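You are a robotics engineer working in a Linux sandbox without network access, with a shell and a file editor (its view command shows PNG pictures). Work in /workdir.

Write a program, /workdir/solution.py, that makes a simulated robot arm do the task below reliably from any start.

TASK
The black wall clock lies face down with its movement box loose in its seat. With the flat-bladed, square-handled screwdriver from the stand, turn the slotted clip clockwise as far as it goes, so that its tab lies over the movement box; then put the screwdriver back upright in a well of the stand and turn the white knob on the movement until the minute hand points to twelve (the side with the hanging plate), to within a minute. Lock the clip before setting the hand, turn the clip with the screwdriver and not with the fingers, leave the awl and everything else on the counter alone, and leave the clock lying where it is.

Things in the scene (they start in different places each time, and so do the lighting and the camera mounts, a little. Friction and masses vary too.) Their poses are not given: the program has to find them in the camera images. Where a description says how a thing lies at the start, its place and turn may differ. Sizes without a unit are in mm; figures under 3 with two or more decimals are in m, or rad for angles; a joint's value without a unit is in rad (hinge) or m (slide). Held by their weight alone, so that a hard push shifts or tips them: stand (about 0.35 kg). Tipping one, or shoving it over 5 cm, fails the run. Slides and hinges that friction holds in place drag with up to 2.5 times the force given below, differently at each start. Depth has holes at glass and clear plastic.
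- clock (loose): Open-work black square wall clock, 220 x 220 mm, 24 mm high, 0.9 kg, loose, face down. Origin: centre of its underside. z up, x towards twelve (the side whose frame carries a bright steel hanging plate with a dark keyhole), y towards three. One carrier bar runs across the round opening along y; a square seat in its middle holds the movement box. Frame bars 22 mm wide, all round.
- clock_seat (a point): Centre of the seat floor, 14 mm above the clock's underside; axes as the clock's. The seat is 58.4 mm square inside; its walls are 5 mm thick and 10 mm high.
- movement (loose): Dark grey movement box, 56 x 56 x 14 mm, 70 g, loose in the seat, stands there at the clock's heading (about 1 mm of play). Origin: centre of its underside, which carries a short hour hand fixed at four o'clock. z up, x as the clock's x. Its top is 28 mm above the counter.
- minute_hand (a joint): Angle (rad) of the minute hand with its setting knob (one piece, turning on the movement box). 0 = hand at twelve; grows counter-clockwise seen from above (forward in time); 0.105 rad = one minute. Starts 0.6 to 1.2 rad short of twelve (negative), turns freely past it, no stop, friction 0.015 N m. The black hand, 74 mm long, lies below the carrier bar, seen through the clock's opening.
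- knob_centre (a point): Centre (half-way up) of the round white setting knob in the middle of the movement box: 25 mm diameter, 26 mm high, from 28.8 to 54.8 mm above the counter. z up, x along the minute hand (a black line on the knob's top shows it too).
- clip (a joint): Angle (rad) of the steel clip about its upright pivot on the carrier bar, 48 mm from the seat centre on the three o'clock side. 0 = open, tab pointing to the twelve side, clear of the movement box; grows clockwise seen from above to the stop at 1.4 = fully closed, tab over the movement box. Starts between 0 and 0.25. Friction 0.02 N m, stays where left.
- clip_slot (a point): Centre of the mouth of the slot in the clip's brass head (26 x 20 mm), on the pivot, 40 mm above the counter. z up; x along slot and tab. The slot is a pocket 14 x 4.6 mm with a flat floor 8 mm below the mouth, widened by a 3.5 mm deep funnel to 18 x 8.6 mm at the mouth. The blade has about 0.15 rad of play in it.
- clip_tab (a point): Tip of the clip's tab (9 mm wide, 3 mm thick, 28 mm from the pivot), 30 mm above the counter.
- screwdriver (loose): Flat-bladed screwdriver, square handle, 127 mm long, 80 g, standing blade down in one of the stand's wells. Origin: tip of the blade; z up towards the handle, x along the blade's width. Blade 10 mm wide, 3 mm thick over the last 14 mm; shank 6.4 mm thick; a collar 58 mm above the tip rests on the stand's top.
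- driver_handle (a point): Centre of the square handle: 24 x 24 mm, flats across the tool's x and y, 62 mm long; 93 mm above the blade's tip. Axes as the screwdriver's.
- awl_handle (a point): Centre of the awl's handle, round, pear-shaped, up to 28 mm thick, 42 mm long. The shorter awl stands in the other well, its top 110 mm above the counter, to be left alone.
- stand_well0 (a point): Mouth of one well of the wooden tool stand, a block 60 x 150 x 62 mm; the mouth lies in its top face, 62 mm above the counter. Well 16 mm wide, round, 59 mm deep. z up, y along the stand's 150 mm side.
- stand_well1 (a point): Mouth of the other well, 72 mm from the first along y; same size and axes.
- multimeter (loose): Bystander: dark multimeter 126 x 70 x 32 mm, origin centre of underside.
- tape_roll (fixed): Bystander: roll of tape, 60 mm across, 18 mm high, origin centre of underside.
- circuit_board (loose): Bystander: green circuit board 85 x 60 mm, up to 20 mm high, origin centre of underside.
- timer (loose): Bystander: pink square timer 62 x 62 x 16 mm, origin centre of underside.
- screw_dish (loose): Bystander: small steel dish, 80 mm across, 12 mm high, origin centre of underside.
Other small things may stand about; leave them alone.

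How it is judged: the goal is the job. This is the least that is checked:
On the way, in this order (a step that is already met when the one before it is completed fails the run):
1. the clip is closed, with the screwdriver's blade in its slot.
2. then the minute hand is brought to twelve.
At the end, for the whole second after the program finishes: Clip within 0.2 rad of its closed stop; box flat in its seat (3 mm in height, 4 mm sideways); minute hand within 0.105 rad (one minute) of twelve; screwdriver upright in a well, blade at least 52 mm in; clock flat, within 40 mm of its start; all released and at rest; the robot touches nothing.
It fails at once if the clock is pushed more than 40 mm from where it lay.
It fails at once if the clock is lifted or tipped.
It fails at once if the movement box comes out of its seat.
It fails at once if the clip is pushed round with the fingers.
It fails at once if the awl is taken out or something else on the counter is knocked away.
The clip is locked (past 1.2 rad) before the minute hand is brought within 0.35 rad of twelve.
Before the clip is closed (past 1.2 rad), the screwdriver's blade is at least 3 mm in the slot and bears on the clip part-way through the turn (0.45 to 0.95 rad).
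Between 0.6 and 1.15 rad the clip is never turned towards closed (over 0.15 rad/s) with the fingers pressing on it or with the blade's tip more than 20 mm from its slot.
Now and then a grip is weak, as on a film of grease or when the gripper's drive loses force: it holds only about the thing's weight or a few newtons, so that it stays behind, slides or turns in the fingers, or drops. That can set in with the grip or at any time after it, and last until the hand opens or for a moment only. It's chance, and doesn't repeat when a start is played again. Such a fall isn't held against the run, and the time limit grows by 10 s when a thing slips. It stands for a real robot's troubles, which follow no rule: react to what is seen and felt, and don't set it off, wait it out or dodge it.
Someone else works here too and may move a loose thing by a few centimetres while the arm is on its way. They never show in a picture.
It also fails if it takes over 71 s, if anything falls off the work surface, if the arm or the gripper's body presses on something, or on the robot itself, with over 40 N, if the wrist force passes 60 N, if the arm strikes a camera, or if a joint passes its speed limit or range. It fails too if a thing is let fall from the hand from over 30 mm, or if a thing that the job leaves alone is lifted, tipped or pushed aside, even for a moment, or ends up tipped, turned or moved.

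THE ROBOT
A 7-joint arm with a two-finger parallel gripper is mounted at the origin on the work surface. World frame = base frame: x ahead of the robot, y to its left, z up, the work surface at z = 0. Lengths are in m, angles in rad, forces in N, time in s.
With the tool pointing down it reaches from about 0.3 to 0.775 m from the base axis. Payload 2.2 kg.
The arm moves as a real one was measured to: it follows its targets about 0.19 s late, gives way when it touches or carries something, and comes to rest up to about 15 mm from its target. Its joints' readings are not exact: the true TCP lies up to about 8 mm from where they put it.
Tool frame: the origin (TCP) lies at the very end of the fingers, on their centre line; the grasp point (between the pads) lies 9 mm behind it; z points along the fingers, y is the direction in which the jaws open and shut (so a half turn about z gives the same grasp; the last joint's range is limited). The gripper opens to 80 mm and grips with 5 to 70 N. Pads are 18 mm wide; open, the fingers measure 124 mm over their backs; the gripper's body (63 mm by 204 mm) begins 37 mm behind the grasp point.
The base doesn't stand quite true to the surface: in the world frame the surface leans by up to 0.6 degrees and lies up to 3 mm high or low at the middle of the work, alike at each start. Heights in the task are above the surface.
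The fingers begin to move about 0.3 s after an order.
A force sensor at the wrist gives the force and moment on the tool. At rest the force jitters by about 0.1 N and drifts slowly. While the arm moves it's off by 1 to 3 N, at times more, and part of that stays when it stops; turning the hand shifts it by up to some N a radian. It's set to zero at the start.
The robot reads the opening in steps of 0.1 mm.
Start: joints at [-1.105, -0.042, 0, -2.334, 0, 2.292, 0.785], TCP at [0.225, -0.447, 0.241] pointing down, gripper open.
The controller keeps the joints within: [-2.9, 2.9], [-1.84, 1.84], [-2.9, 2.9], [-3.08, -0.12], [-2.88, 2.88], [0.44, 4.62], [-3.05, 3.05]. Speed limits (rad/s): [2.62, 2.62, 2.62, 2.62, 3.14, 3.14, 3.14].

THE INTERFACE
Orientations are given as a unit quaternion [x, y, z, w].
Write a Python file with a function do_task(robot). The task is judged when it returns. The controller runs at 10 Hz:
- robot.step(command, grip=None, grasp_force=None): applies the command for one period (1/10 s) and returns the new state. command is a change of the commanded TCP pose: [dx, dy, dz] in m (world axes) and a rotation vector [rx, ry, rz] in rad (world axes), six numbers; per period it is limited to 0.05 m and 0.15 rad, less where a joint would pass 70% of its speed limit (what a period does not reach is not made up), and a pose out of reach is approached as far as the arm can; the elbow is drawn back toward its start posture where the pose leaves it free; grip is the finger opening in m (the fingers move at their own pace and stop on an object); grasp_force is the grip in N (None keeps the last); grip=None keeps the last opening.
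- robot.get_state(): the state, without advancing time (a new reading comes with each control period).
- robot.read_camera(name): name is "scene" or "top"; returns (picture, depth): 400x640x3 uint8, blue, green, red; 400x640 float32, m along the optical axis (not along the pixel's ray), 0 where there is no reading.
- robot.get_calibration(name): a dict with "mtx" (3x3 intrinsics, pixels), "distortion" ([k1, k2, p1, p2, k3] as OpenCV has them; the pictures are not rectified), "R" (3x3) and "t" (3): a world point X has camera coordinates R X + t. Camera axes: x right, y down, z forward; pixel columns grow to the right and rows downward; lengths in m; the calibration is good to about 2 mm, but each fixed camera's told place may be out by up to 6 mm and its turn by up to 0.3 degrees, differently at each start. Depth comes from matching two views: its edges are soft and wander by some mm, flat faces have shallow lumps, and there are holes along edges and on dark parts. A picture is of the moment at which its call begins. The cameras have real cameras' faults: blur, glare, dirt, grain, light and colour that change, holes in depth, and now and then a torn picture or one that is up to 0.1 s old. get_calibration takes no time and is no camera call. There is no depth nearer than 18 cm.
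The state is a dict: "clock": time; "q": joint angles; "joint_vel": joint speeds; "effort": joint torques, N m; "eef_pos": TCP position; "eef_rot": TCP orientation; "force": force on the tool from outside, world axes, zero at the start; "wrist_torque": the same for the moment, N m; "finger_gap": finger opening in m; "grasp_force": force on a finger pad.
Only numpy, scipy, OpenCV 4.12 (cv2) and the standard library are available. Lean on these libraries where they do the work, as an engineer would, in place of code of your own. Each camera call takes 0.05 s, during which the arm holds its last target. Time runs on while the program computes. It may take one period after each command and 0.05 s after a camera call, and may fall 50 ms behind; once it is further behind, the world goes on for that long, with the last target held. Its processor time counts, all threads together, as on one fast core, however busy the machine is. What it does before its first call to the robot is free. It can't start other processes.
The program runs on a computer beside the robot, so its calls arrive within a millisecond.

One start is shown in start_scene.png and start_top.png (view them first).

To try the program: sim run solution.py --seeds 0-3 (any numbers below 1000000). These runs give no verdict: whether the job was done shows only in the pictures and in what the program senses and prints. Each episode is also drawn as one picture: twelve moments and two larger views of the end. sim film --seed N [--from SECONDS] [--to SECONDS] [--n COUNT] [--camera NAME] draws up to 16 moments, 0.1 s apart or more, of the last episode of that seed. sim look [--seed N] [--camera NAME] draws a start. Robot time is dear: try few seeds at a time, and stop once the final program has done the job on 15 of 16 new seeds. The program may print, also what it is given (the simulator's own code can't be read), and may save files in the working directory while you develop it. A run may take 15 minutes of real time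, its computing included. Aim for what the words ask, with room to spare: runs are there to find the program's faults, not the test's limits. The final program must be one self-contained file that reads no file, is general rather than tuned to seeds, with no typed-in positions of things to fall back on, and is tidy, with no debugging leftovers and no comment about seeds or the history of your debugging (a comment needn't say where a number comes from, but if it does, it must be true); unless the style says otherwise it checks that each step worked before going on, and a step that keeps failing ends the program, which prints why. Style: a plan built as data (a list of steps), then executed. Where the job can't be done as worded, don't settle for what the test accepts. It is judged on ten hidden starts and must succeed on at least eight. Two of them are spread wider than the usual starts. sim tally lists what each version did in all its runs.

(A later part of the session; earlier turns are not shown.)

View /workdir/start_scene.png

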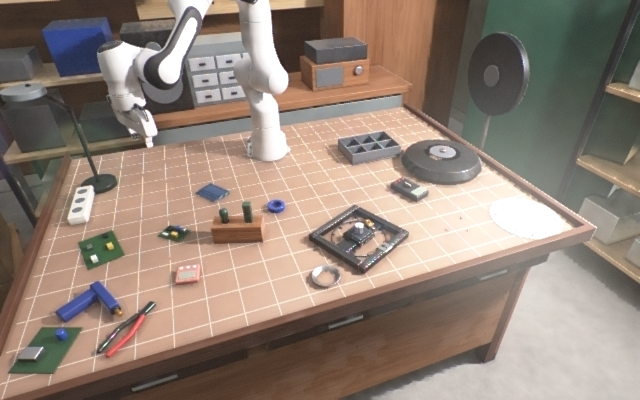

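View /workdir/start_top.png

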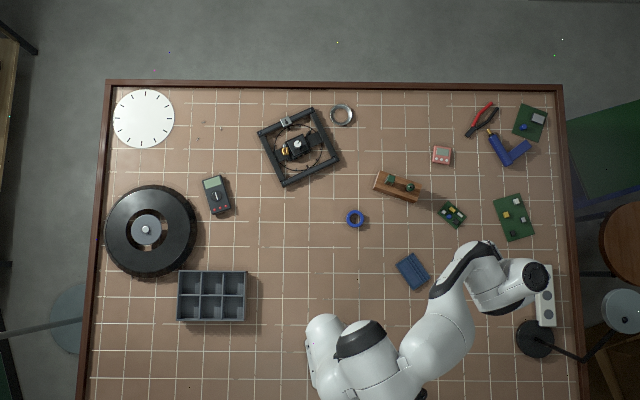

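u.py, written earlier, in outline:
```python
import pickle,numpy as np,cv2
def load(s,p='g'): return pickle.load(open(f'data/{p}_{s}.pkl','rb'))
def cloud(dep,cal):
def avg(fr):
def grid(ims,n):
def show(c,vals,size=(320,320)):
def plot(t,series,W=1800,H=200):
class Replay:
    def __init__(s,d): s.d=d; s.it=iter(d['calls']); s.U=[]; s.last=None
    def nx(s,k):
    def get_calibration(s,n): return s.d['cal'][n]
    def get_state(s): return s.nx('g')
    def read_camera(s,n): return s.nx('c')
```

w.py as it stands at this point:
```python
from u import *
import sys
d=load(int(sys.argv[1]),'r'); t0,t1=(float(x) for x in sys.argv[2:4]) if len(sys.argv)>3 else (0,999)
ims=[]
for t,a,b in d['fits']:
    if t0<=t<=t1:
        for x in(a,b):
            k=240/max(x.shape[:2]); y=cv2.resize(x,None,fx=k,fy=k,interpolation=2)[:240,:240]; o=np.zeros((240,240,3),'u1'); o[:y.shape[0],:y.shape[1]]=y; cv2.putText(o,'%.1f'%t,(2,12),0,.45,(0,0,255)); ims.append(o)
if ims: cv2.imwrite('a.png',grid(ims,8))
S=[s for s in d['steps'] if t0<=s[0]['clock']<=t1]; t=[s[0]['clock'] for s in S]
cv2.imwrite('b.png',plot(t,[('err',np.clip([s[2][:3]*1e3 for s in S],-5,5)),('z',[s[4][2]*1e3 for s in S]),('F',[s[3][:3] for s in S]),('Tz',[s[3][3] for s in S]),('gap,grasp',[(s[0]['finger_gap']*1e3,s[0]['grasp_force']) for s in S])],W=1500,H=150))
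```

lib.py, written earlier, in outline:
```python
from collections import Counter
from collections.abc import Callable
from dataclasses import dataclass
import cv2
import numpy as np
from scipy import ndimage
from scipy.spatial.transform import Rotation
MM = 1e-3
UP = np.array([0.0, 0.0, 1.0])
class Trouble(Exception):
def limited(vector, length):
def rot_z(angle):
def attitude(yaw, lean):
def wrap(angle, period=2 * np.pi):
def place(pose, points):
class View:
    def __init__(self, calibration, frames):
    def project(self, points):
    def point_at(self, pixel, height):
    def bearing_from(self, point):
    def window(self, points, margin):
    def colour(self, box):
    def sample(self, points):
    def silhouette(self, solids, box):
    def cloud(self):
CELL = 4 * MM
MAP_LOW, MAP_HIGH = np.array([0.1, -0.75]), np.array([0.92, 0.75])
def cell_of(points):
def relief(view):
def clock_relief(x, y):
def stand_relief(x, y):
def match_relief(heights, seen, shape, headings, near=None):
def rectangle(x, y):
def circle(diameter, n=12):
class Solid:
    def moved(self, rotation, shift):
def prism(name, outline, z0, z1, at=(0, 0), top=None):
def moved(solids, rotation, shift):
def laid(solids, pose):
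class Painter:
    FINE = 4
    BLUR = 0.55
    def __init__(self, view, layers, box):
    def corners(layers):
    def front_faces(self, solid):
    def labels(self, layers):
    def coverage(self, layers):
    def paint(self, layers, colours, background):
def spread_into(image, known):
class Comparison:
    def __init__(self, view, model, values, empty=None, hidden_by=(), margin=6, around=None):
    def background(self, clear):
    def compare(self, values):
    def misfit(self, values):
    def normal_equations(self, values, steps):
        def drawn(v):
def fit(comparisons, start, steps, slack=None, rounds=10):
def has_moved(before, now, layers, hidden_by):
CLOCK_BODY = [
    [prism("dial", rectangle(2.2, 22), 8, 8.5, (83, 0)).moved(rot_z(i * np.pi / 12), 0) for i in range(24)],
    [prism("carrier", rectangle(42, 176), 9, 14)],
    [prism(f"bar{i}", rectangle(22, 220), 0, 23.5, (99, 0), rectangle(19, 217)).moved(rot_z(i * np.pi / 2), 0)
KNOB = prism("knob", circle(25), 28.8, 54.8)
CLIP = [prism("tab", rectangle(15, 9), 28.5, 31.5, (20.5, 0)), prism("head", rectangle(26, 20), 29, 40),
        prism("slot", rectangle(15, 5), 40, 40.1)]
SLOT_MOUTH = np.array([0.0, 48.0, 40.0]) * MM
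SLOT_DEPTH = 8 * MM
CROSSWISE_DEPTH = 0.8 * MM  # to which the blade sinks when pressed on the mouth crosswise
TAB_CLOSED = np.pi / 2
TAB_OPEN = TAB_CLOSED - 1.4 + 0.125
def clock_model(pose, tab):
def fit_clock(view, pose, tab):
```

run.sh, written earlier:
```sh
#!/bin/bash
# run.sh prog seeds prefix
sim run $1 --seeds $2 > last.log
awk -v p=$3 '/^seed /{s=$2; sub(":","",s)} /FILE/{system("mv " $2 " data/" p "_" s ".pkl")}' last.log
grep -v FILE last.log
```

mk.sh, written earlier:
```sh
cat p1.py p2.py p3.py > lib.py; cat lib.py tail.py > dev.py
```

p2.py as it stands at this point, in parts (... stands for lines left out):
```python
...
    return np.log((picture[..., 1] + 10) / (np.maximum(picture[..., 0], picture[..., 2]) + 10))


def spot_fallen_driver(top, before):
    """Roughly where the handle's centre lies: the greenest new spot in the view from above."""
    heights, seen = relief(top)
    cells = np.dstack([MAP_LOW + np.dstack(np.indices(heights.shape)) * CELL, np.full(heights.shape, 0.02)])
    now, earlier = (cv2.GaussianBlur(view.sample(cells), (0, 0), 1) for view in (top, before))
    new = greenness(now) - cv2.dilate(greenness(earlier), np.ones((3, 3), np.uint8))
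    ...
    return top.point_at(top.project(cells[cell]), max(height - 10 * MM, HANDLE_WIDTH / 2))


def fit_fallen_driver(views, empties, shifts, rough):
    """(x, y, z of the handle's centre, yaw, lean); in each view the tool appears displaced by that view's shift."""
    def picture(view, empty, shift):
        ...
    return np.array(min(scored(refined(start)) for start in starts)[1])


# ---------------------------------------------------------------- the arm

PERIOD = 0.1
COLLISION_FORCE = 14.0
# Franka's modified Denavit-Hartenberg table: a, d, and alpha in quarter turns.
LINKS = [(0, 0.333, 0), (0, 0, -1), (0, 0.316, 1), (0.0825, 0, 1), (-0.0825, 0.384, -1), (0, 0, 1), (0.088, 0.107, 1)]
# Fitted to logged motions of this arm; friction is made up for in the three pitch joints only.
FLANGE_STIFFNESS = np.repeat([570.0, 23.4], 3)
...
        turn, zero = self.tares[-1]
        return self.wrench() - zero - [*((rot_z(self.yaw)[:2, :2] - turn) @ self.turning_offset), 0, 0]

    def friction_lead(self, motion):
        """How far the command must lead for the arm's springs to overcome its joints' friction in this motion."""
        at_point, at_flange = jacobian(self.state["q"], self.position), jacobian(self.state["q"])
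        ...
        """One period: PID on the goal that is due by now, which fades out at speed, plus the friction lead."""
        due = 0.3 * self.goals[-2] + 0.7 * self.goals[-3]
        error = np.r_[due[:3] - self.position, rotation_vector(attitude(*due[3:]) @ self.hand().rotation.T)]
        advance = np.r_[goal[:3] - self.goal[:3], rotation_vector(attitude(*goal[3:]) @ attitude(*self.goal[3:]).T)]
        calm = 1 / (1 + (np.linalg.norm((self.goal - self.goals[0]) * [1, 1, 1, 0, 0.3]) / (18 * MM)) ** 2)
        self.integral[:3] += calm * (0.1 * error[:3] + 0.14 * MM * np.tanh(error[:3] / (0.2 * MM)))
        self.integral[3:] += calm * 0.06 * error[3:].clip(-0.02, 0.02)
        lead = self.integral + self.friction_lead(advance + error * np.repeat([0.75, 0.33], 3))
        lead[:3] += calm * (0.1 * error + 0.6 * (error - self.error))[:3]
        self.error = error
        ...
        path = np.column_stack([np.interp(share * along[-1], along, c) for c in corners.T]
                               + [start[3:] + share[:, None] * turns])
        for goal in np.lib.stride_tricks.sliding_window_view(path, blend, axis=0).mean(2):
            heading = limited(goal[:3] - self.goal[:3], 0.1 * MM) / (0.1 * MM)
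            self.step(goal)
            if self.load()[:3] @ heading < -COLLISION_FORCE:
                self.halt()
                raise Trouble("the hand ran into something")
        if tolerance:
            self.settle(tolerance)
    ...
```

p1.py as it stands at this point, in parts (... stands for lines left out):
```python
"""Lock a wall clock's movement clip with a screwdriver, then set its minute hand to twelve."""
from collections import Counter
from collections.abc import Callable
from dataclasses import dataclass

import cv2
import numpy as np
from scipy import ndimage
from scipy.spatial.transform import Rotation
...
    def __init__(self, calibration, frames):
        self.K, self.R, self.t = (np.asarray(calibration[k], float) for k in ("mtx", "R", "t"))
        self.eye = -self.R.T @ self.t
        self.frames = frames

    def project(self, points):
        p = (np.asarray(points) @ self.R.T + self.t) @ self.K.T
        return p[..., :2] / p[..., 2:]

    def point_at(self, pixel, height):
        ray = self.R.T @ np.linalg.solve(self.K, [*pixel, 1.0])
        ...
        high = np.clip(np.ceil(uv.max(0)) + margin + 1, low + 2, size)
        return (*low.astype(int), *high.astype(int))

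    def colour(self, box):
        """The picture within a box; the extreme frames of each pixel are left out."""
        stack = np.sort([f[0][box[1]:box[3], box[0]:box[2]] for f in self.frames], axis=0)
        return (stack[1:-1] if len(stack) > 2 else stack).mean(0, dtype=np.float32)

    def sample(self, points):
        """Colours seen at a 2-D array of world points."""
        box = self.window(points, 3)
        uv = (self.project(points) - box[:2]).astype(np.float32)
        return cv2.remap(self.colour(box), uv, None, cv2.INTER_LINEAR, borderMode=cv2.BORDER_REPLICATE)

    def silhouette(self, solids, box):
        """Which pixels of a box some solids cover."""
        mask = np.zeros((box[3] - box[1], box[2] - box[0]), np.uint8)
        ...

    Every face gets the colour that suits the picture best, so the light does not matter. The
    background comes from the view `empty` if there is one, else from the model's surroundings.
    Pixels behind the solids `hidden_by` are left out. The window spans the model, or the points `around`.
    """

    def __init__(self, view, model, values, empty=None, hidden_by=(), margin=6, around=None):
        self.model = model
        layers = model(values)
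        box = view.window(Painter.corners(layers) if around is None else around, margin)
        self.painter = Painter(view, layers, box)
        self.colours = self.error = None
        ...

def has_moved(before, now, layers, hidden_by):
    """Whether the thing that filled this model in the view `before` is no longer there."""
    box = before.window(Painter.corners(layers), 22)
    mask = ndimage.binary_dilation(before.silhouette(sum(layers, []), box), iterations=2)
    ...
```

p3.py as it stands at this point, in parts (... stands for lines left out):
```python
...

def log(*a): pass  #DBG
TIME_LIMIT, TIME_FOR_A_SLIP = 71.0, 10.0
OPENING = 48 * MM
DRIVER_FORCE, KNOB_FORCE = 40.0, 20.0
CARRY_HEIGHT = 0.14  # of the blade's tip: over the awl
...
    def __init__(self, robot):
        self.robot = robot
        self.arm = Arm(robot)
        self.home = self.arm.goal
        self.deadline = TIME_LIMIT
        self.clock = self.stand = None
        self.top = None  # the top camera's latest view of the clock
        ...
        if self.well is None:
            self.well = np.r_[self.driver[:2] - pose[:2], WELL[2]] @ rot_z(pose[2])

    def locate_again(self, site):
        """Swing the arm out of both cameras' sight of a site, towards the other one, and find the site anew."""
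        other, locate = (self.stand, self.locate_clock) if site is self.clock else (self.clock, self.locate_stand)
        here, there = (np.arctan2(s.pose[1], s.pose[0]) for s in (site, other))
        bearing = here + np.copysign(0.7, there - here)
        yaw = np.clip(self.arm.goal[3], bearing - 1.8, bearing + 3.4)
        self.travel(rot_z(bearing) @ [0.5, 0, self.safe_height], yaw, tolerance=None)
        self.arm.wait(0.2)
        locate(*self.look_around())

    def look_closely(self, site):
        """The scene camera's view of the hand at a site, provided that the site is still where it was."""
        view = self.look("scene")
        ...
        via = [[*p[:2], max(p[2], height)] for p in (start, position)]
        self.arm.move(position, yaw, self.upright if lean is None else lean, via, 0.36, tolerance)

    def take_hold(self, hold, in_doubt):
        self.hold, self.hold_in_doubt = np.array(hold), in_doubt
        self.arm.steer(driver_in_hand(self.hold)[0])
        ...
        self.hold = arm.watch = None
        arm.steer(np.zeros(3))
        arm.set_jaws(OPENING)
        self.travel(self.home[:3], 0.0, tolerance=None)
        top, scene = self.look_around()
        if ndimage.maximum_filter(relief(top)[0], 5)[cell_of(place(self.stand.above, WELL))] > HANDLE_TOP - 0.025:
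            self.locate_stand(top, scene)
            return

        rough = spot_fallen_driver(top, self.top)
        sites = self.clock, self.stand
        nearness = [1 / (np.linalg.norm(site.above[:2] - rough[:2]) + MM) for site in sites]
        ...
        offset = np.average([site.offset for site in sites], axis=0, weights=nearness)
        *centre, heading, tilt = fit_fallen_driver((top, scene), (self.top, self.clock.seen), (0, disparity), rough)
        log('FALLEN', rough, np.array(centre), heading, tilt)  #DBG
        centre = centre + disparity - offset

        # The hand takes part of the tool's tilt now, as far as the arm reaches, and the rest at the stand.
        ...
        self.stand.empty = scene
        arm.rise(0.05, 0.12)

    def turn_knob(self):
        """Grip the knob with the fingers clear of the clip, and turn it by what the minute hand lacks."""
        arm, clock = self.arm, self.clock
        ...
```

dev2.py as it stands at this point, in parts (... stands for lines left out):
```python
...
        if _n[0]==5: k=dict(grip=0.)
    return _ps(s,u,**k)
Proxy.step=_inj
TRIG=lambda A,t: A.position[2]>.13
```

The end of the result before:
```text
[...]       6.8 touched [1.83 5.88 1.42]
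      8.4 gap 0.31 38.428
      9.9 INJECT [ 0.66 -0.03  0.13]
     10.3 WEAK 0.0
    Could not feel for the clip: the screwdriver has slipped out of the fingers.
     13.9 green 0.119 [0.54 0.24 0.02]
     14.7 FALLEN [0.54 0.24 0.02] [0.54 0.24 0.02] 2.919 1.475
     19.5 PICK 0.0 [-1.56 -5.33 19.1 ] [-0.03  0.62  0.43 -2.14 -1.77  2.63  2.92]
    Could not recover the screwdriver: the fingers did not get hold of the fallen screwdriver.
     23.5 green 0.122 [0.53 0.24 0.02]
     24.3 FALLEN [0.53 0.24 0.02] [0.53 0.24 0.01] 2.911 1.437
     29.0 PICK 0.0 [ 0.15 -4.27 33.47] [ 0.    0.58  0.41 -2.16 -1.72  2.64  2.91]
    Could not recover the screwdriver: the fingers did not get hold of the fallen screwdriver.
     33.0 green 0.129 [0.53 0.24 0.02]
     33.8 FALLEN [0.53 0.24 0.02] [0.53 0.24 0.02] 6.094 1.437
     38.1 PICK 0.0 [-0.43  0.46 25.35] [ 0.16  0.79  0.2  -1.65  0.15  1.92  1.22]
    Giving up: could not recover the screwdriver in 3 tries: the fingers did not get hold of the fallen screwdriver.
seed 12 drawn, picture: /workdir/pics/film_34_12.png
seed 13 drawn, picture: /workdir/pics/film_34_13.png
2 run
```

```bash
cd /workdir; cat > v13.py <<'E'
from u import *
ims=[]
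for s in(12,13):
    d=load(s,'r');L=d['looks'];print([(l[0],round(l[1]['clock'],1)) for l in L])
    ims+=[cv2.resize(L[i][2][0][0][y:y+150,x:x+240],None,fx=4,fy=4,interpolation=2) for i,x,y in((3,180,100),(4,240,160))]
cv2.imwrite('c.png',grid(ims,2))
for x in load(12,'r')['steps']:
    if 37<x[0]['clock']<39.3 or 18.5<x[0]['clock']<19.8: print(round(x[0]['clock'],1),(x[4]*1e3).round(1),x[3].round(1),x[0]['finger_gap'],x[2][3:].round(3))
E
python3 v13.py; python3 w.py 12 10 40
```

View /workdir/c.png

View /workdir/b.png

```text
[('top', 0.2), ('scene', 0.5), ('scene', 4.5), ('top', 13.7), ('scene', 14.0), ('scene', 25.0), ('scene', 27.5), ('scene', 36.2), ('top', 40.7), ('scene', 40.9), ('scene', 43.9), ('top', 47.6), ('scene', 47.9), ('scene', 50.7), ('top', 54.4), ('scene', 54.7), ('scene', 57.4), ('top', 61.2), ('scene', 61.4)]
[('top', 0.2), ('scene', 0.5), ('scene', 4.4), ('top', 13.6), ('scene', 13.8), ('top', 23.2), ('scene', 23.4), ('top', 32.6), ('scene', 32.9)]
18.6 [503.9 303.7  46. ] [0.3 0.2 0.7 0. ] 0.04796 [-0.013  0.01  -0.005]
18.7 [503.2 303.6  42.5] [-0.3 -0.4  1.   0. ] 0.04796 [-0.013  0.009 -0.004]
18.8 [501.9 303.3  36.4] [-0.1 -0.   0.  -0. ] 0.04796 [-0.011  0.006 -0.007]
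18.9 [501.  303.   28.7] [-0.2  0.3  0.4 -0. ] 0.04796 [-0.009  0.001 -0.01 ]
19.0 [500.8 302.6  21.3] [-0.   0.2 -0.1  0. ] 0.04796 [-0.008 -0.002 -0.012]
19.1 [501.1 301.7  15.8] [ 0.3  0.3 -0.  -0. ] 0.04796 [-0.003 -0.003 -0.01 ]
19.2 [501.6 301.   12.5] [ 0.1 -0.1 -0.2 -0. ] 0.04796 [ 0.004 -0.003 -0.006]
19.3 [501.7 301.3  10.5] [-0.1  0.2 -0.2 -0. ] 0.04796 [ 0.009 -0.001 -0.003]
19.4 [501.6 302.9   8.7] [ 0.  -0.2 -0.2 -0. ] 0.04796 [ 0.007  0.001 -0.004]
19.5 [502.1 303.4   7.4] [-4.8 -2.2  5.9 -0.6] 0.04796 [ 0.003  0.003 -0.004]
19.6 [502.1 303.4   7.5] [-4.4 -2.   5.1 -0.5] 0.04796 [ 0.002  0.004 -0.   ]
19.7 [502.1 303.4   8.1] [-1.  -0.5  1.1 -0.1] 0.04796 [0.003 0.006 0.004]
19.8 [502.2 303.6   8.7] [-0.  -0.3  0.1 -0. ] 0.04796 [0.004 0.008 0.006]
37.0 [678.9 -58.5 143.9] [-0.2 -0.1  0.9 -0. ] 0.04796 [-0.035  0.05   0.004]
37.1 [678.8 -58.5 143.3] [-0.6 -0.   1.  -0. ] 0.04796 [-0.035  0.048  0.004]
37.2 [679.4 -58.3 143.5] [-0.3  0.4  1.1 -0. ] 0.04796 [-0.033  0.048  0.003]
37.3 [679.9 -58.2 143.7] [-0.2  0.1  1.1 -0. ] 0.04796 [-0.032  0.048  0.003]
37.4 [680.  -58.3 143.5] [-0.3 -0.   1.1 -0. ] 0.04796 [-0.031  0.047  0.002]
37.5 [680.1 -58.7 143.1] [-0.4 -0.   1.2 -0. ] 0.04796 [-0.029  0.046  0.002]
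37.6 [680.5 -59.1 142.8] [-0.4  0.   1.  -0. ] 0.04796 [-0.028  0.046  0.002]
37.7 [681.1 -59.2 142.6] [-0.7  0.   1.  -0. ] 0.04796 [-0.027  0.046  0.002]
37.8 [681.7 -59.1 142.3] [-0.  -0.   0.2 -0. ] 0.04796 [-0.025  0.046  0.002]
37.9 [682.1 -59.  141.9] [ 0.2 -0.3  0.1  0. ] 0.04796 [-0.024  0.045  0.002]
38.0 [681.9 -58.7 140.1] [ 0.4 -0.  -0.3  0. ] 0.04796 [-0.023  0.042  0.002]
38.1 [682.3 -58.9 138.3] [-0.  -0.3  5.2  0. ] 0.04796 [-0.022  0.041  0.002]
38.2 [683.6 -59.2 138.4] [-0.3  0.1  6.  -0. ] 0.04796 [-0.022  0.042  0.002]
38.3 [684.7 -59.5 139.2] [-0.2  0.  -0.3  0. ] 0.04796 [-0.02   0.044  0.002]
38.4 [685.7 -59.5 141.5] [-0.1  0.1 -1.  -0. ] 0.04796 [-0.017  0.046  0.001]
38.5 [685.9 -59.1 148.2] [ 0.1 -0.1 -0.6  0. ] 0.04796 [-0.016  0.045  0.001]
38.6 [686.4 -58.6 160.1] [0.2 0.  0.1 0. ] 0.04796 [-0.016  0.045  0.001]
38.7 [686.7 -58.4 173.9] [ 0.2  0.3  0.9 -0. ] 0.04796 [-0.016  0.046  0.001]
38.8 [686.3 -58.4 184.9] [ 0.  -0.2  0.4 -0. ] 0.04796 [-0.017  0.048  0.001]
38.9 [685.1 -57.3 190.5] [ 1.  -1.   0.8 -0. ] 0.04796 [-0.017  0.049  0.002]
39.0 [679.7 -52.2 189.7] [ 0.1 -1.4 -0.2  0. ] 0.04796 [-0.019  0.041  0.003]
39.1 [672.5 -42.2 186.4] [ 1.1 -2.  -0.2 -0. ] 0.04796 [-0.02   0.039  0.004]
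39.2 [662.2 -26.  183.1] [ 0.6 -1.3 -0.8 -0. ] 0.04796 [-0.02   0.04   0.005]
```

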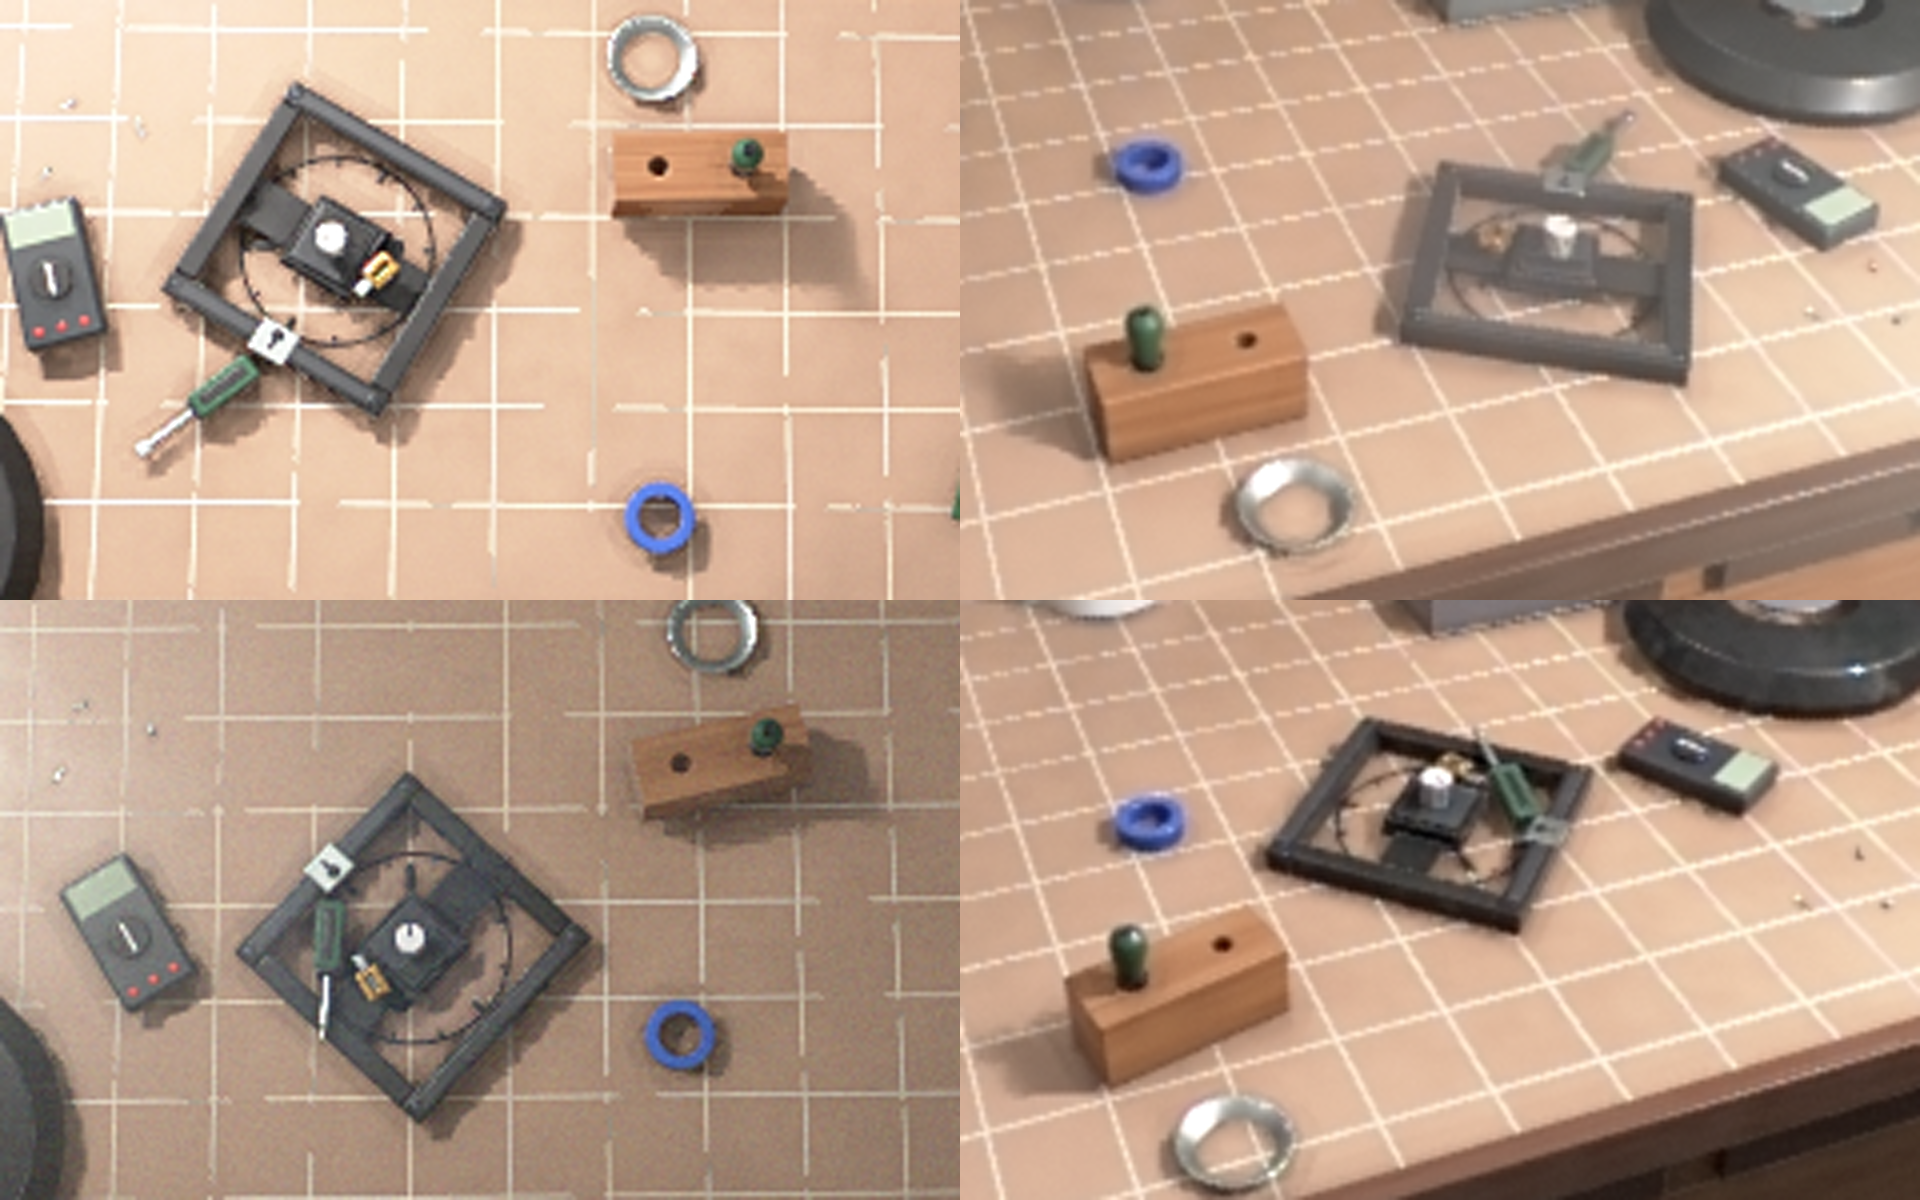

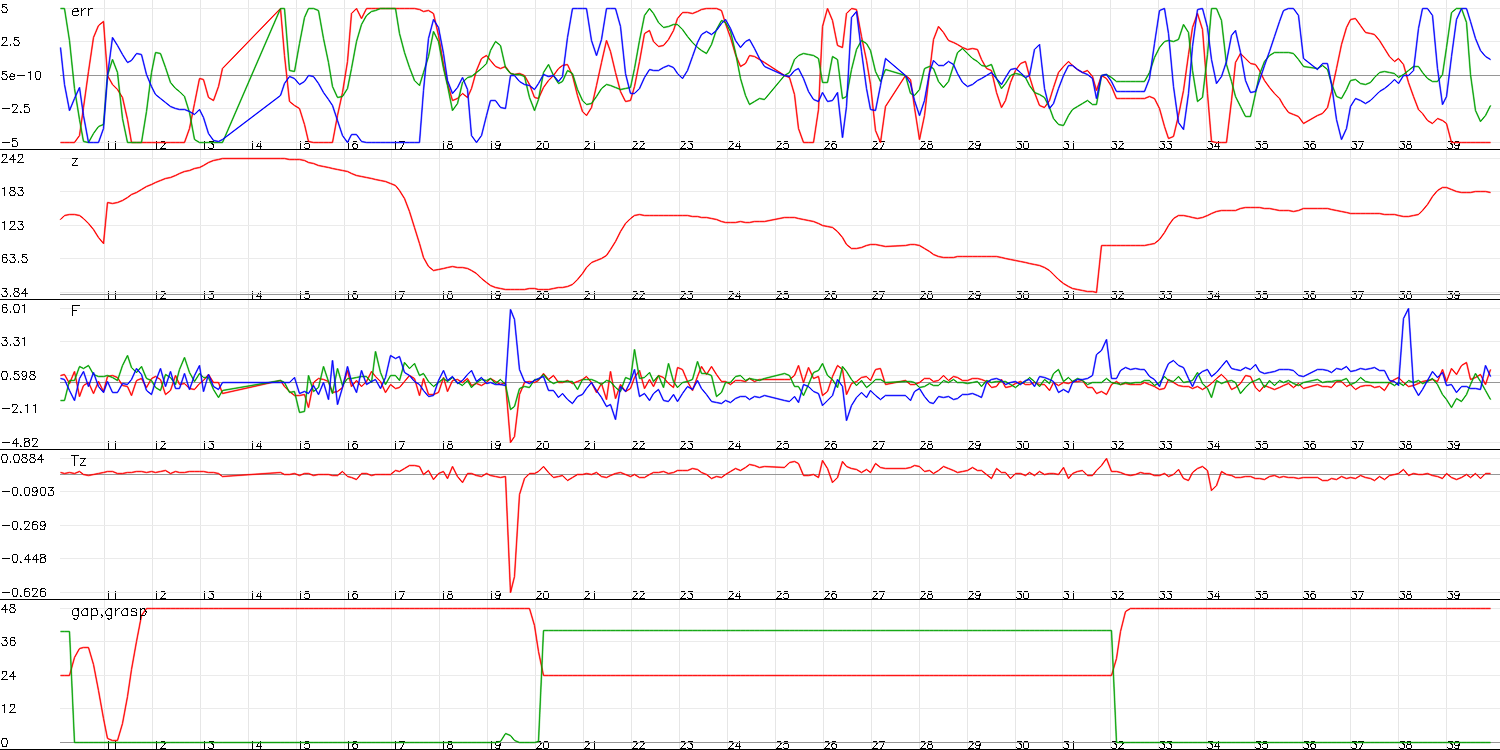

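```bash
cd /workdir; cat > v13.py <<'E'
from u import *
d=load(12,'r');L=d['looks']
ims=[cv2.resize(L[i][2][0][0][130:290,230:350],None,fx=4,fy=4,interpolation=2) for i in(2,6,7,9)]
cv2.imwrite('c.png',grid(ims,4))
for x in d['steps']:
    t=x[0]['clock']
    if (t>36 and x[3][2]>3) or 6.75<t<7: print(round(t,1),(x[4]*1e3).round(1),x[3].round(1),x[0]['wrist_torque'].round(2),x[0]['q'].round(2))
E
python3 v13.py
```

View /workdir/c.png

```text
6.8 [682.7 -62.   86.9] [-0.  -0.   0.4  0. ] [ 0.02  0.04 -0.04] [-0.16  0.71  0.08 -1.65 -0.08  2.36  0.82]
6.9 [682.7 -61.9  85.2] [-0.   0.2  0.8 -0. ] [-0.08 -0.04 -0.03] [-0.16  0.72  0.08 -1.65 -0.08  2.36  0.81]
7.0 [682.8 -61.9  83.6] [ 0.2 -0.   3.9  0. ] [ 0.01  0.1  -0.02] [-0.16  0.72  0.08 -1.65 -0.08  2.36  0.81]
38.1 [682.3 -58.9 138.3] [-0.  -0.3  5.2  0. ] [ 0.01  0.12 -0.03] [ 0.03  0.61 -0.14 -1.69  0.15  2.33  0.58]
38.2 [683.6 -59.2 138.4] [-0.3  0.1  6.  -0. ] [ 0.01  0.14 -0.02] [ 0.03  0.61 -0.14 -1.69  0.14  2.33  0.58]
45.1 [681.9 -59.9 138. ] [ 0.3 -0.1  7.1  0. ] [ 0.06  0.06 -0.  ] [-0.05  0.61 -0.05 -1.68  0.05  2.32  0.77]
45.2 [683.5 -60.2 138.1] [-0.4  0.2  7.4  0. ] [ 0.02  0.08 -0.01] [-0.05  0.61 -0.05 -1.68  0.05  2.32  0.77]
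51.9 [682.2 -60.6 137.9] [-0.1 -0.3  9.3 -0. ] [ 0.05  0.07 -0.02] [-0.05  0.62 -0.04 -1.67  0.03  2.3   0.76]
52.0 [683.9 -61.1 138.1] [ 0.  -0.   7.6  0. ] [ 0.03  0.06 -0.02] [-0.06  0.61 -0.04 -1.67  0.03  2.29  0.76]
58.6 [682.2 -60.7 138. ] [-0.6 -0.3  7.3  0. ] [ 0.04  0.08 -0.03] [-0.05  0.62 -0.04 -1.66  0.04  2.29  0.76]
58.7 [683.5 -61.  138.1] [-0.3 -0.1  7.2 -0. ] [ 0.01  0.05 -0.02] [-0.06  0.62 -0.04 -1.66  0.04  2.29  0.76]
```

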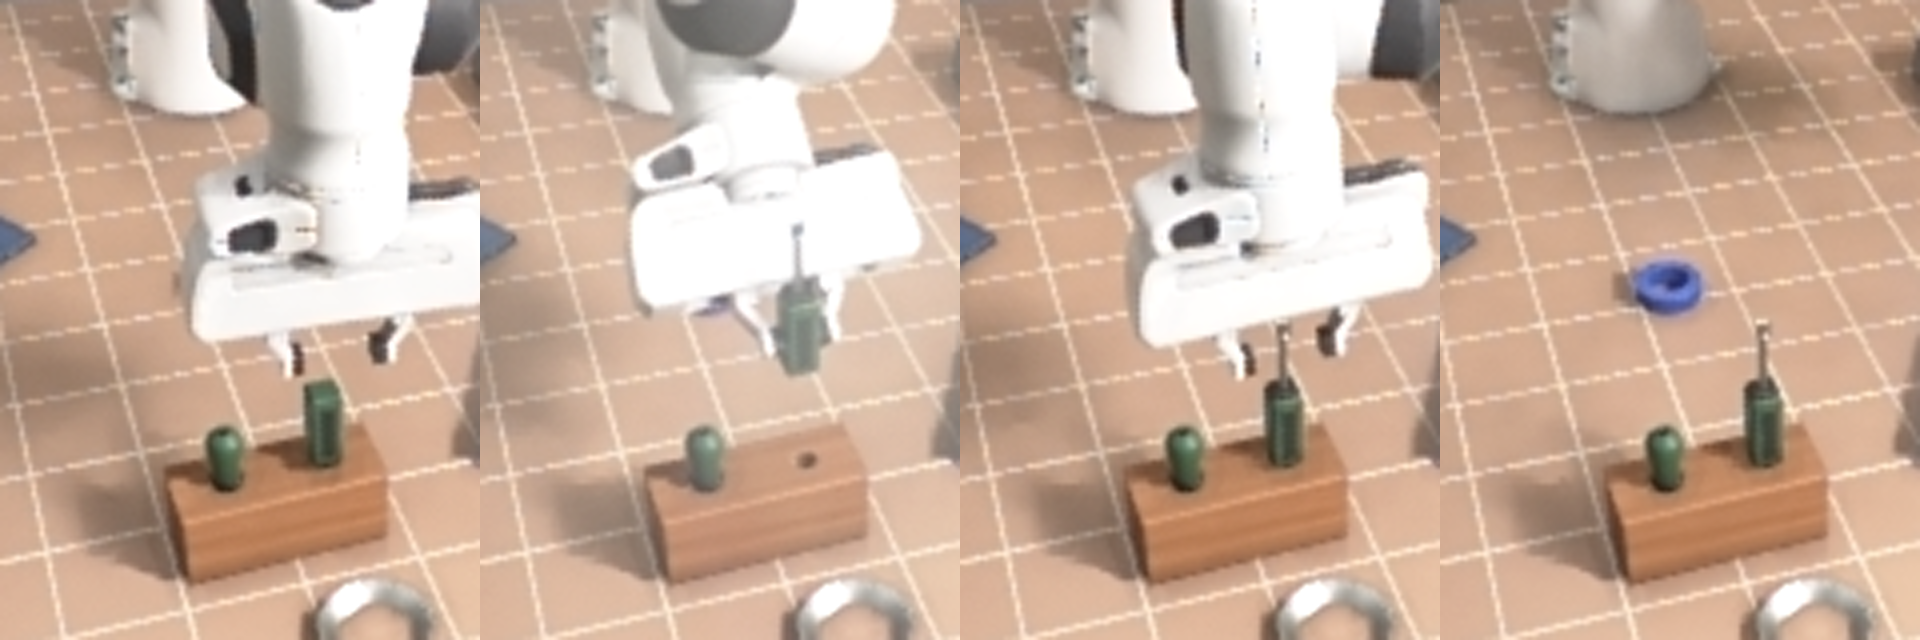

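```bash
cd /workdir; cp data/r_12.pkl data/d_12.pkl; cp data/r_13.pkl data/d_13.pkl; python3 - <<'E'
s=open('p2.py').read()
a=s.index("def fit_fallen_driver");b=s.index("# ---------------------------------------------------------------- the arm")
s=s[:a]+'''def shank_evidence(view, empty, centre, rotation):
    """How clearly a thin new line runs where the shank of a screwdriver with this handle would be."""
    across, along = np.meshgrid(np.arange(-14, 15) * MM, np.arange(6, 52) * MM - HANDLE_CENTRE)
    points = centre + np.dstack([0 * along, across, along]) @ rotation.T
    now, earlier = (np.log(v.sample(points) + 10) for v in (view, empty))
    profile = np.median(now - earlier, axis=0)
    return np.linalg.norm(profile[8:-8] - (profile[:-16] + profile[16:]) / 2, axis=1).max()


def fit_fallen_driver(views, empties, shifts, rough):
    """(x, y, z of the handle's centre, yaw, lean); in each view the tool appears displaced by that view's shift."""
    def model(values, shift):
        rotation = attitude(*values[3:])
        tip = values[:3] + shift - HANDLE_CENTRE * rotation[:, 2]
        return [moved(layer[:1], rotation, tip) for layer in SHAFT + HANDLE[:2]]

    def evidence(angles):
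        return sum(shank_evidence(view, empty, rough + shift, attitude(*angles)) for view, empty, shift in cameras)

    cameras = list(zip(views, empties, shifts))
    leans = np.linspace(np.arccos(min(rough[2] / HANDLE_CENTRE, 0.98)), 1.9, 6)
    values = np.r_[rough, max(product(np.radians(np.arange(0, 360, 5)), leans), key=evidence)]
    for _ in range(3):
        pictures = [Comparison(view, partial(model, shift=shift), values, empty) for view, empty, shift in cameras]
        values = fit(pictures, values, [MM, MM, MM, 0.03, 0.03], rounds=4)
    return values


def clearest_grasp(heights, centre, heading, tilt):
    """(Shift along the handle, lean of the hand) for gripping the fallen screwdriver with most room around the hand.

    The hand takes up part of the tool's tilt by leaning now, as far as the arm reaches, and the rest at the stand.
    """
    def merit(grasp):
        along, lean = grasp
        points = centre + along * axis + (underside - PADS * UP) @ attitude(heading, lean).T
        below = heights[cell_of(points)]
        overlap = np.where(below > 10 * MM, below - points[:, 2], 0).max()
        return 10 * MM * lean - 0.1 * abs(along) - overlap

    axis = attitude(heading, tilt)[:, 2]
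    underside = np.array([*product((-8, 0, 8), (-30, -25, 25, 30), [0]),
                          *product(range(-24, 25, 8), range(-104, 105, 8), [44]),
                          *product((-32, 32), range(-104, 105, 8), (70, 100))]) * MM
    radius = np.linalg.norm(centre[:2])
    outward = max(rot_z(heading)[:2, 0] @ centre[:2] / radius, 0.01)
    most = np.clip((0.76 - radius) / (0.3 * outward), 0.0, 0.4 * tilt)
    return max(product(np.arange(-18, 19, 6) * MM, np.linspace(0.4, 1, 4) * most), key=merit)


'''+s[b:]
s=s.replace('''            heading = limited(goal[:3] - self.goal[:3], 0.1 * MM) / (0.1 * MM)
            self.step(goal)
''','''            heading = limited(goal[:3] - self.goal[:3], 0.1 * MM) / (0.1 * MM)
            rates = np.linalg.pinv(jacobian(self.state["q"], self.position)) @ self.advance_to(goal) / PERIOD
            for part in np.linspace(self.goal, goal, int(max(abs(rates) / JOINT_SPEEDS)) + 2)[1:]:
                self.step(part)
''').replace('''        advance = np.r_[goal[:3] - self.goal[:3], rotation_vector(attitude(*goal[3:]) @ attitude(*self.goal[3:]).T)]
''','').replace("self.friction_lead(advance +","self.friction_lead(self.advance_to(goal) +").replace('''    def friction_lead(''','''    def advance_to(self, goal):
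        return np.r_[goal[:3] - self.goal[:3], rotation_vector(attitude(*goal[3:]) @ attitude(*self.goal[3:]).T)]

    def friction_lead(''').replace("COLLISION_FORCE = 14.0\n","COLLISION_FORCE = 14.0\nJOINT_SPEEDS = 0.5 * np.array([2.62, 2.62, 2.62, 2.62, 3.14, 3.14, 3.14])\n").replace("0.06 * error[3:].clip(-0.02, 0.02)","0.06 * error[3:].clip(-0.06, 0.06)")
open('p2.py','w').write(s)
s=open('p1.py').read()
s=s.replace("import dataclass\n","import dataclass\nfrom functools import partial\nfrom itertools import product\n").replace(", around=None","").replace("Painter.corners(layers) if around is None else around","Painter.corners(layers)").replace(" The window spans the model, or the points `around`.","")
s=s.replace('''        self.frames = frames
''','''        self.frames = frames
        stack = np.array([picture for picture, _ in frames])
        if len(stack) < 3: stack = np.repeat(stack, 3, 0)  #DBG
        # Each pixel's extremes are left out, so that one torn frame does no harm.
        self.picture = (stack.sum(0, dtype=np.uint16) - stack.min(0) - stack.max(0)) / np.float32(len(stack) - 2)
''')
a=s.index("    def colour(");b=s.index("    def silhouette")
s=s[:a]+'''    def colour(self, box):
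        return self.picture[box[1]:box[3], box[0]:box[2]]

    def sample(self, points):
        """Colours seen at a 2-D array of world points."""
        uv = self.project(points).astype(np.float32)
        return cv2.remap(self.picture, uv, None, cv2.INTER_LINEAR, borderMode=cv2.BORDER_REPLICATE)

'''+s[b:]
open('p1.py','w').write(s)
s=open('p3.py').read()
s=s.replace("        self.home = self.arm.goal\n","").replace('''        self.travel(self.home[:3], 0.0, tolerance=None)
        top, scene = self.look_around()
        if ndimage.maximum_filter(relief(top)[0], 5)''','''        self.swing_aside(self.stand, -0.65)
        top, scene = self.look_around()
        heights, seen = relief(top)
        if ndimage.maximum_filter(heights, 5)''').replace("spot_fallen_driver(top, self.top)","spot_fallen_driver(top, self.top, heights, seen)")
a=s.index("    def locate_again");b=s.index("    def look_closely")
s=s[:a]+'''    def locate_again(self, site):
        self.swing_aside(site, 0.7)
        locate = self.locate_clock if site is self.clock else self.locate_stand
        locate(*self.look_around())

'''+s[b:]
s=s.replace('''    def take_hold(''','''    def swing_aside(self, site, angle):
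        """Clear both cameras' sight of a site: park this angle round the base from it, towards the other site."""
        other = self.stand if site is self.clock else self.clock
        here, there = (np.arctan2(s.pose[1], s.pose[0]) for s in (site, other))
        bearing = here + angle * np.sign(there - here)
        yaw = np.clip(self.arm.goal[3], bearing - 1.8, bearing + 3.4)
        self.travel(rot_z(bearing) @ [0.5, 0, self.safe_height], yaw, tolerance=None)
        self.arm.wait(0.2)

    def take_hold(''')
a=s.index("        centre = centre + disparity");b=s.index("    def turn_knob")
s=s[:a]+'''        along, lean = clearest_grasp(heights, np.array(centre), heading, tilt)
        log('grasp', along, lean)  #DBG
        self.stand.empty = scene
        self.pick_up(centre + disparity - offset, heading, tilt, along, lean)

    def pick_up(self, centre, heading, tilt, along, lean):
        arm = self.arm
        yaw = wrist_yaw(heading, centre, 0.5)
        sense = np.cos(yaw - heading)
        axis = attitude(heading, tilt)[:, 2]
        grip = centre + along * axis - PADS * attitude(heading, lean)[:, 2]
        arm.set_jaws(NARROW_OPENING)
        self.travel(grip + 45 * MM * UP, yaw, sense * lean, tolerance=3 * MM)
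        arm.tare()
        if arm.lower(grip[2], grip[2] + 5 * MM):
            arm.rise(MM)
        gap = arm.work_jaws(0.0, DRIVER_FORCE) if arm.position[2] < grip[2] + 14 * MM else 0.0
        log('PICK', gap, (arm.position - grip) / MM, arm.state['q'])  #DBG
        if not HANDLE_WIDTH - 2 * MM < gap < HANDLE_WIDTH + 9 * MM:
            arm.work_jaws(NARROW_OPENING)
            arm.rise(0.03, 0.12)
            raise Trouble("the fingers did not get hold of the fallen screwdriver")
        gripped_at = HANDLE_CENTRE + along + (arm.position - grip) @ axis
        self.take_hold([0.0, gripped_at - (DRIVER_LENGTH - PALM + PADS), sense * (tilt - lean)], in_doubt=True)
        arm.rise(0.06, 0.12)

'''+s[b:]
s=s.replace("OPENING = 48 * MM","OPENING, NARROW_OPENING = 48 * MM, 36 * MM")
open('p3.py','w').write(s)
s=open('p2.py').read()
s=s.replace("def spot_fallen_driver(top, before):","def spot_fallen_driver(top, before, heights, seen):").replace("    heights, seen = relief(top)\n","")
open('p2.py','w').write(s)
E
sh mk.sh; cat > v14.py <<'E'
from u import *
from lib import *
import time
for s,disp in((12,[8.6,-9,0]),(13,[-4.5,-3.6,0])):
    d=load(s,'d');V=[View(d['cal'][n],f) for n,st,f in d['looks']]
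    for i in ((3,) if s==12 else (3,5,7)):
        t=time.time();r=spot_fallen_driver(V[i],V[0],*relief(V[i]));print(fit_fallen_driver(V[i:i+2],V[:2],(0,np.array(disp)*MM),r).round(3),time.time()-t)
E
python3 v14.py;  (cat dev.py inj.py; echo "TRIG=lambda A,t: A.position[2]>.13") > dev2.py; ./run.sh dev2.py 12-13 r | grep -v slipped?
```

```text
[0.497 0.319 0.01  5.405 1.546] 0.3269937038421631
[0.54  0.24  0.021 6.142 1.506] 0.3023521900177002
[0.533 0.244 0.018 6.177 1.527] 0.29855775833129883
[0.53  0.242 0.021 6.179 1.518] 0.29894089698791504
seed 12: stopped at 81.00 s: out of time (81.0 s, 2.04 s of it while the program computed)
  peaks (forces smoothed over 0.04 s; joint_speed as a share of its limit): {'wrist_N': 3.5, 'joint_speed': 0.67}
  printed:
      1.1 clock [619.4  228.37] 2.613 [ 8.58 -9.    3.31] 0.295
      1.4 stand [681.77 -86.59] 0.022 [10.6  -5.3  19.91] -0.092 [ 1.45 -1.11]
      4.5 pads [9.33 4.97 0.  ]
      6.9 touched [10.85  4.54  1.42]
      8.5 gap -0.13 39.388
     10.0 INJECT [ 0.67 -0.02  0.13]
     10.4 WEAK 0.0
    Could not feel for the clip: the screwdriver has slipped out of the fingers.
     13.8 green 0.185 [0.58 0.27 0.02]
     14.0 FALLEN [0.58 0.27 0.02] [0.57 0.27 0.02] 5.563 1.406
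     14.0 grasp 0.0 0.563
     19.3 PICK 0.025 [ 0.62 -0.2  -1.85] [ 0.11  0.9   0.25 -1.57  0.33  2.12 -1.57]
     23.7 sight [13.53  2.39  1.42] [   2.38   35.52 -860.24]
     26.4 sight [13.96  2.82  1.42] [   4.39   35.67 -874.89]
     31.0 WELL [ -0.17   0.29 -68.93] [ 0.08 -0.25  0.41  0.02]
     36.2 pads [10.1   4.74  1.42]
     43.0 stand [681.57 -86.69] 0.022 [19.49 -5.47 -1.11] -0.539 [ 7.02 -3.03]
    Could not reach for the screwdriver: the palm did not meet the top of the handle.
     45.6 pads [12.55  4.3   1.42]
     47.7 touched [ 8.36  5.48 -2.55]
     49.5 gap -23.56 0.0
     53.2 gap -23.56 0.112
     62.9 stand [681.98 -86.72] 0.015 [10.74 -5.1  -1.07] -0.613 [0.43 2.22]
    Could not take the screwdriver: the fingers did not close on the handle's flats.
     65.7 pads [ 6.99  5.53 -2.55]
     68.3 touched [ 9.26  4.88 -0.42]
     70.2 gap -23.56 11.434
     73.9 gap -23.56 0.0
seed 13: ran (37.12 s, 1.72 s of it while the program computed)
  peaks (forces smoothed over 0.04 s; joint_speed as a share of its limit): {'wrist_N': 10.84, 'joint_speed': 0.36}
  printed:
      1.1 clock [533.05 169.92] 0.818 [-4.5  -3.62  1.43] 0.25
      1.4 stand [687.39 -99.89] 0.221 [-3.59 -0.71  3.05] -0.174 [ 0.23 -0.54]
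      4.5 pads [0.28 6.29 0.  ]
      6.9 touched [1.88 5.87 1.42]
      8.5 gap 0.31 38.455
     10.0 INJECT [ 0.66 -0.03  0.13]
     10.4 WEAK 0.0
    Could not feel for the clip: the screwdriver has slipped out of the fingers.
     13.7 green 0.123 [0.53 0.24 0.02]
     13.9 FALLEN [0.53 0.24 0.02] [0.53 0.24 0.02] 6.137 1.801
     13.9 grasp 0.012 0.69
     17.8 PICK 0.0 [-0.52 -0.52 22.75] [ 0.17  0.93  0.18 -1.43  0.16  1.72  1.19]
    Could not recover the screwdriver: the fingers did not get hold of the fallen screwdriver.
     22.1 green 0.126 [0.53 0.24 0.02]
     22.4 FALLEN [0.53 0.24 0.02] [0.53 0.24 0.02] 6.058 1.451
     22.4 grasp 0.012 0.58
     26.5 PICK 0.0 [-0.64  0.18 14.12] [ 0.16  0.82  0.19 -1.6   0.16  1.91  1.25]
    Could not recover the screwdriver: the fingers did not get hold of the fallen screwdriver.
     30.6 green 0.126 [0.53 0.24 0.02]
     30.9 FALLEN [0.53 0.24 0.02] [0.53 0.24 0.02] 6.132 1.794
     30.9 grasp 0.018 0.696
     34.9 PICK 0.0 [-0.67 -0.24 24.03] [ 0.16  0.95  0.19 -1.39  0.14  1.7   1.2 ]
    Giving up: could not recover the screwdriver in 3 tries: the fingers did not get hold of the fallen screwdriver.
seed 12 drawn, picture: /workdir/pics/film_36_12.png
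seed 13 drawn, picture: /workdir/pics/film_36_13.png
2 run
```

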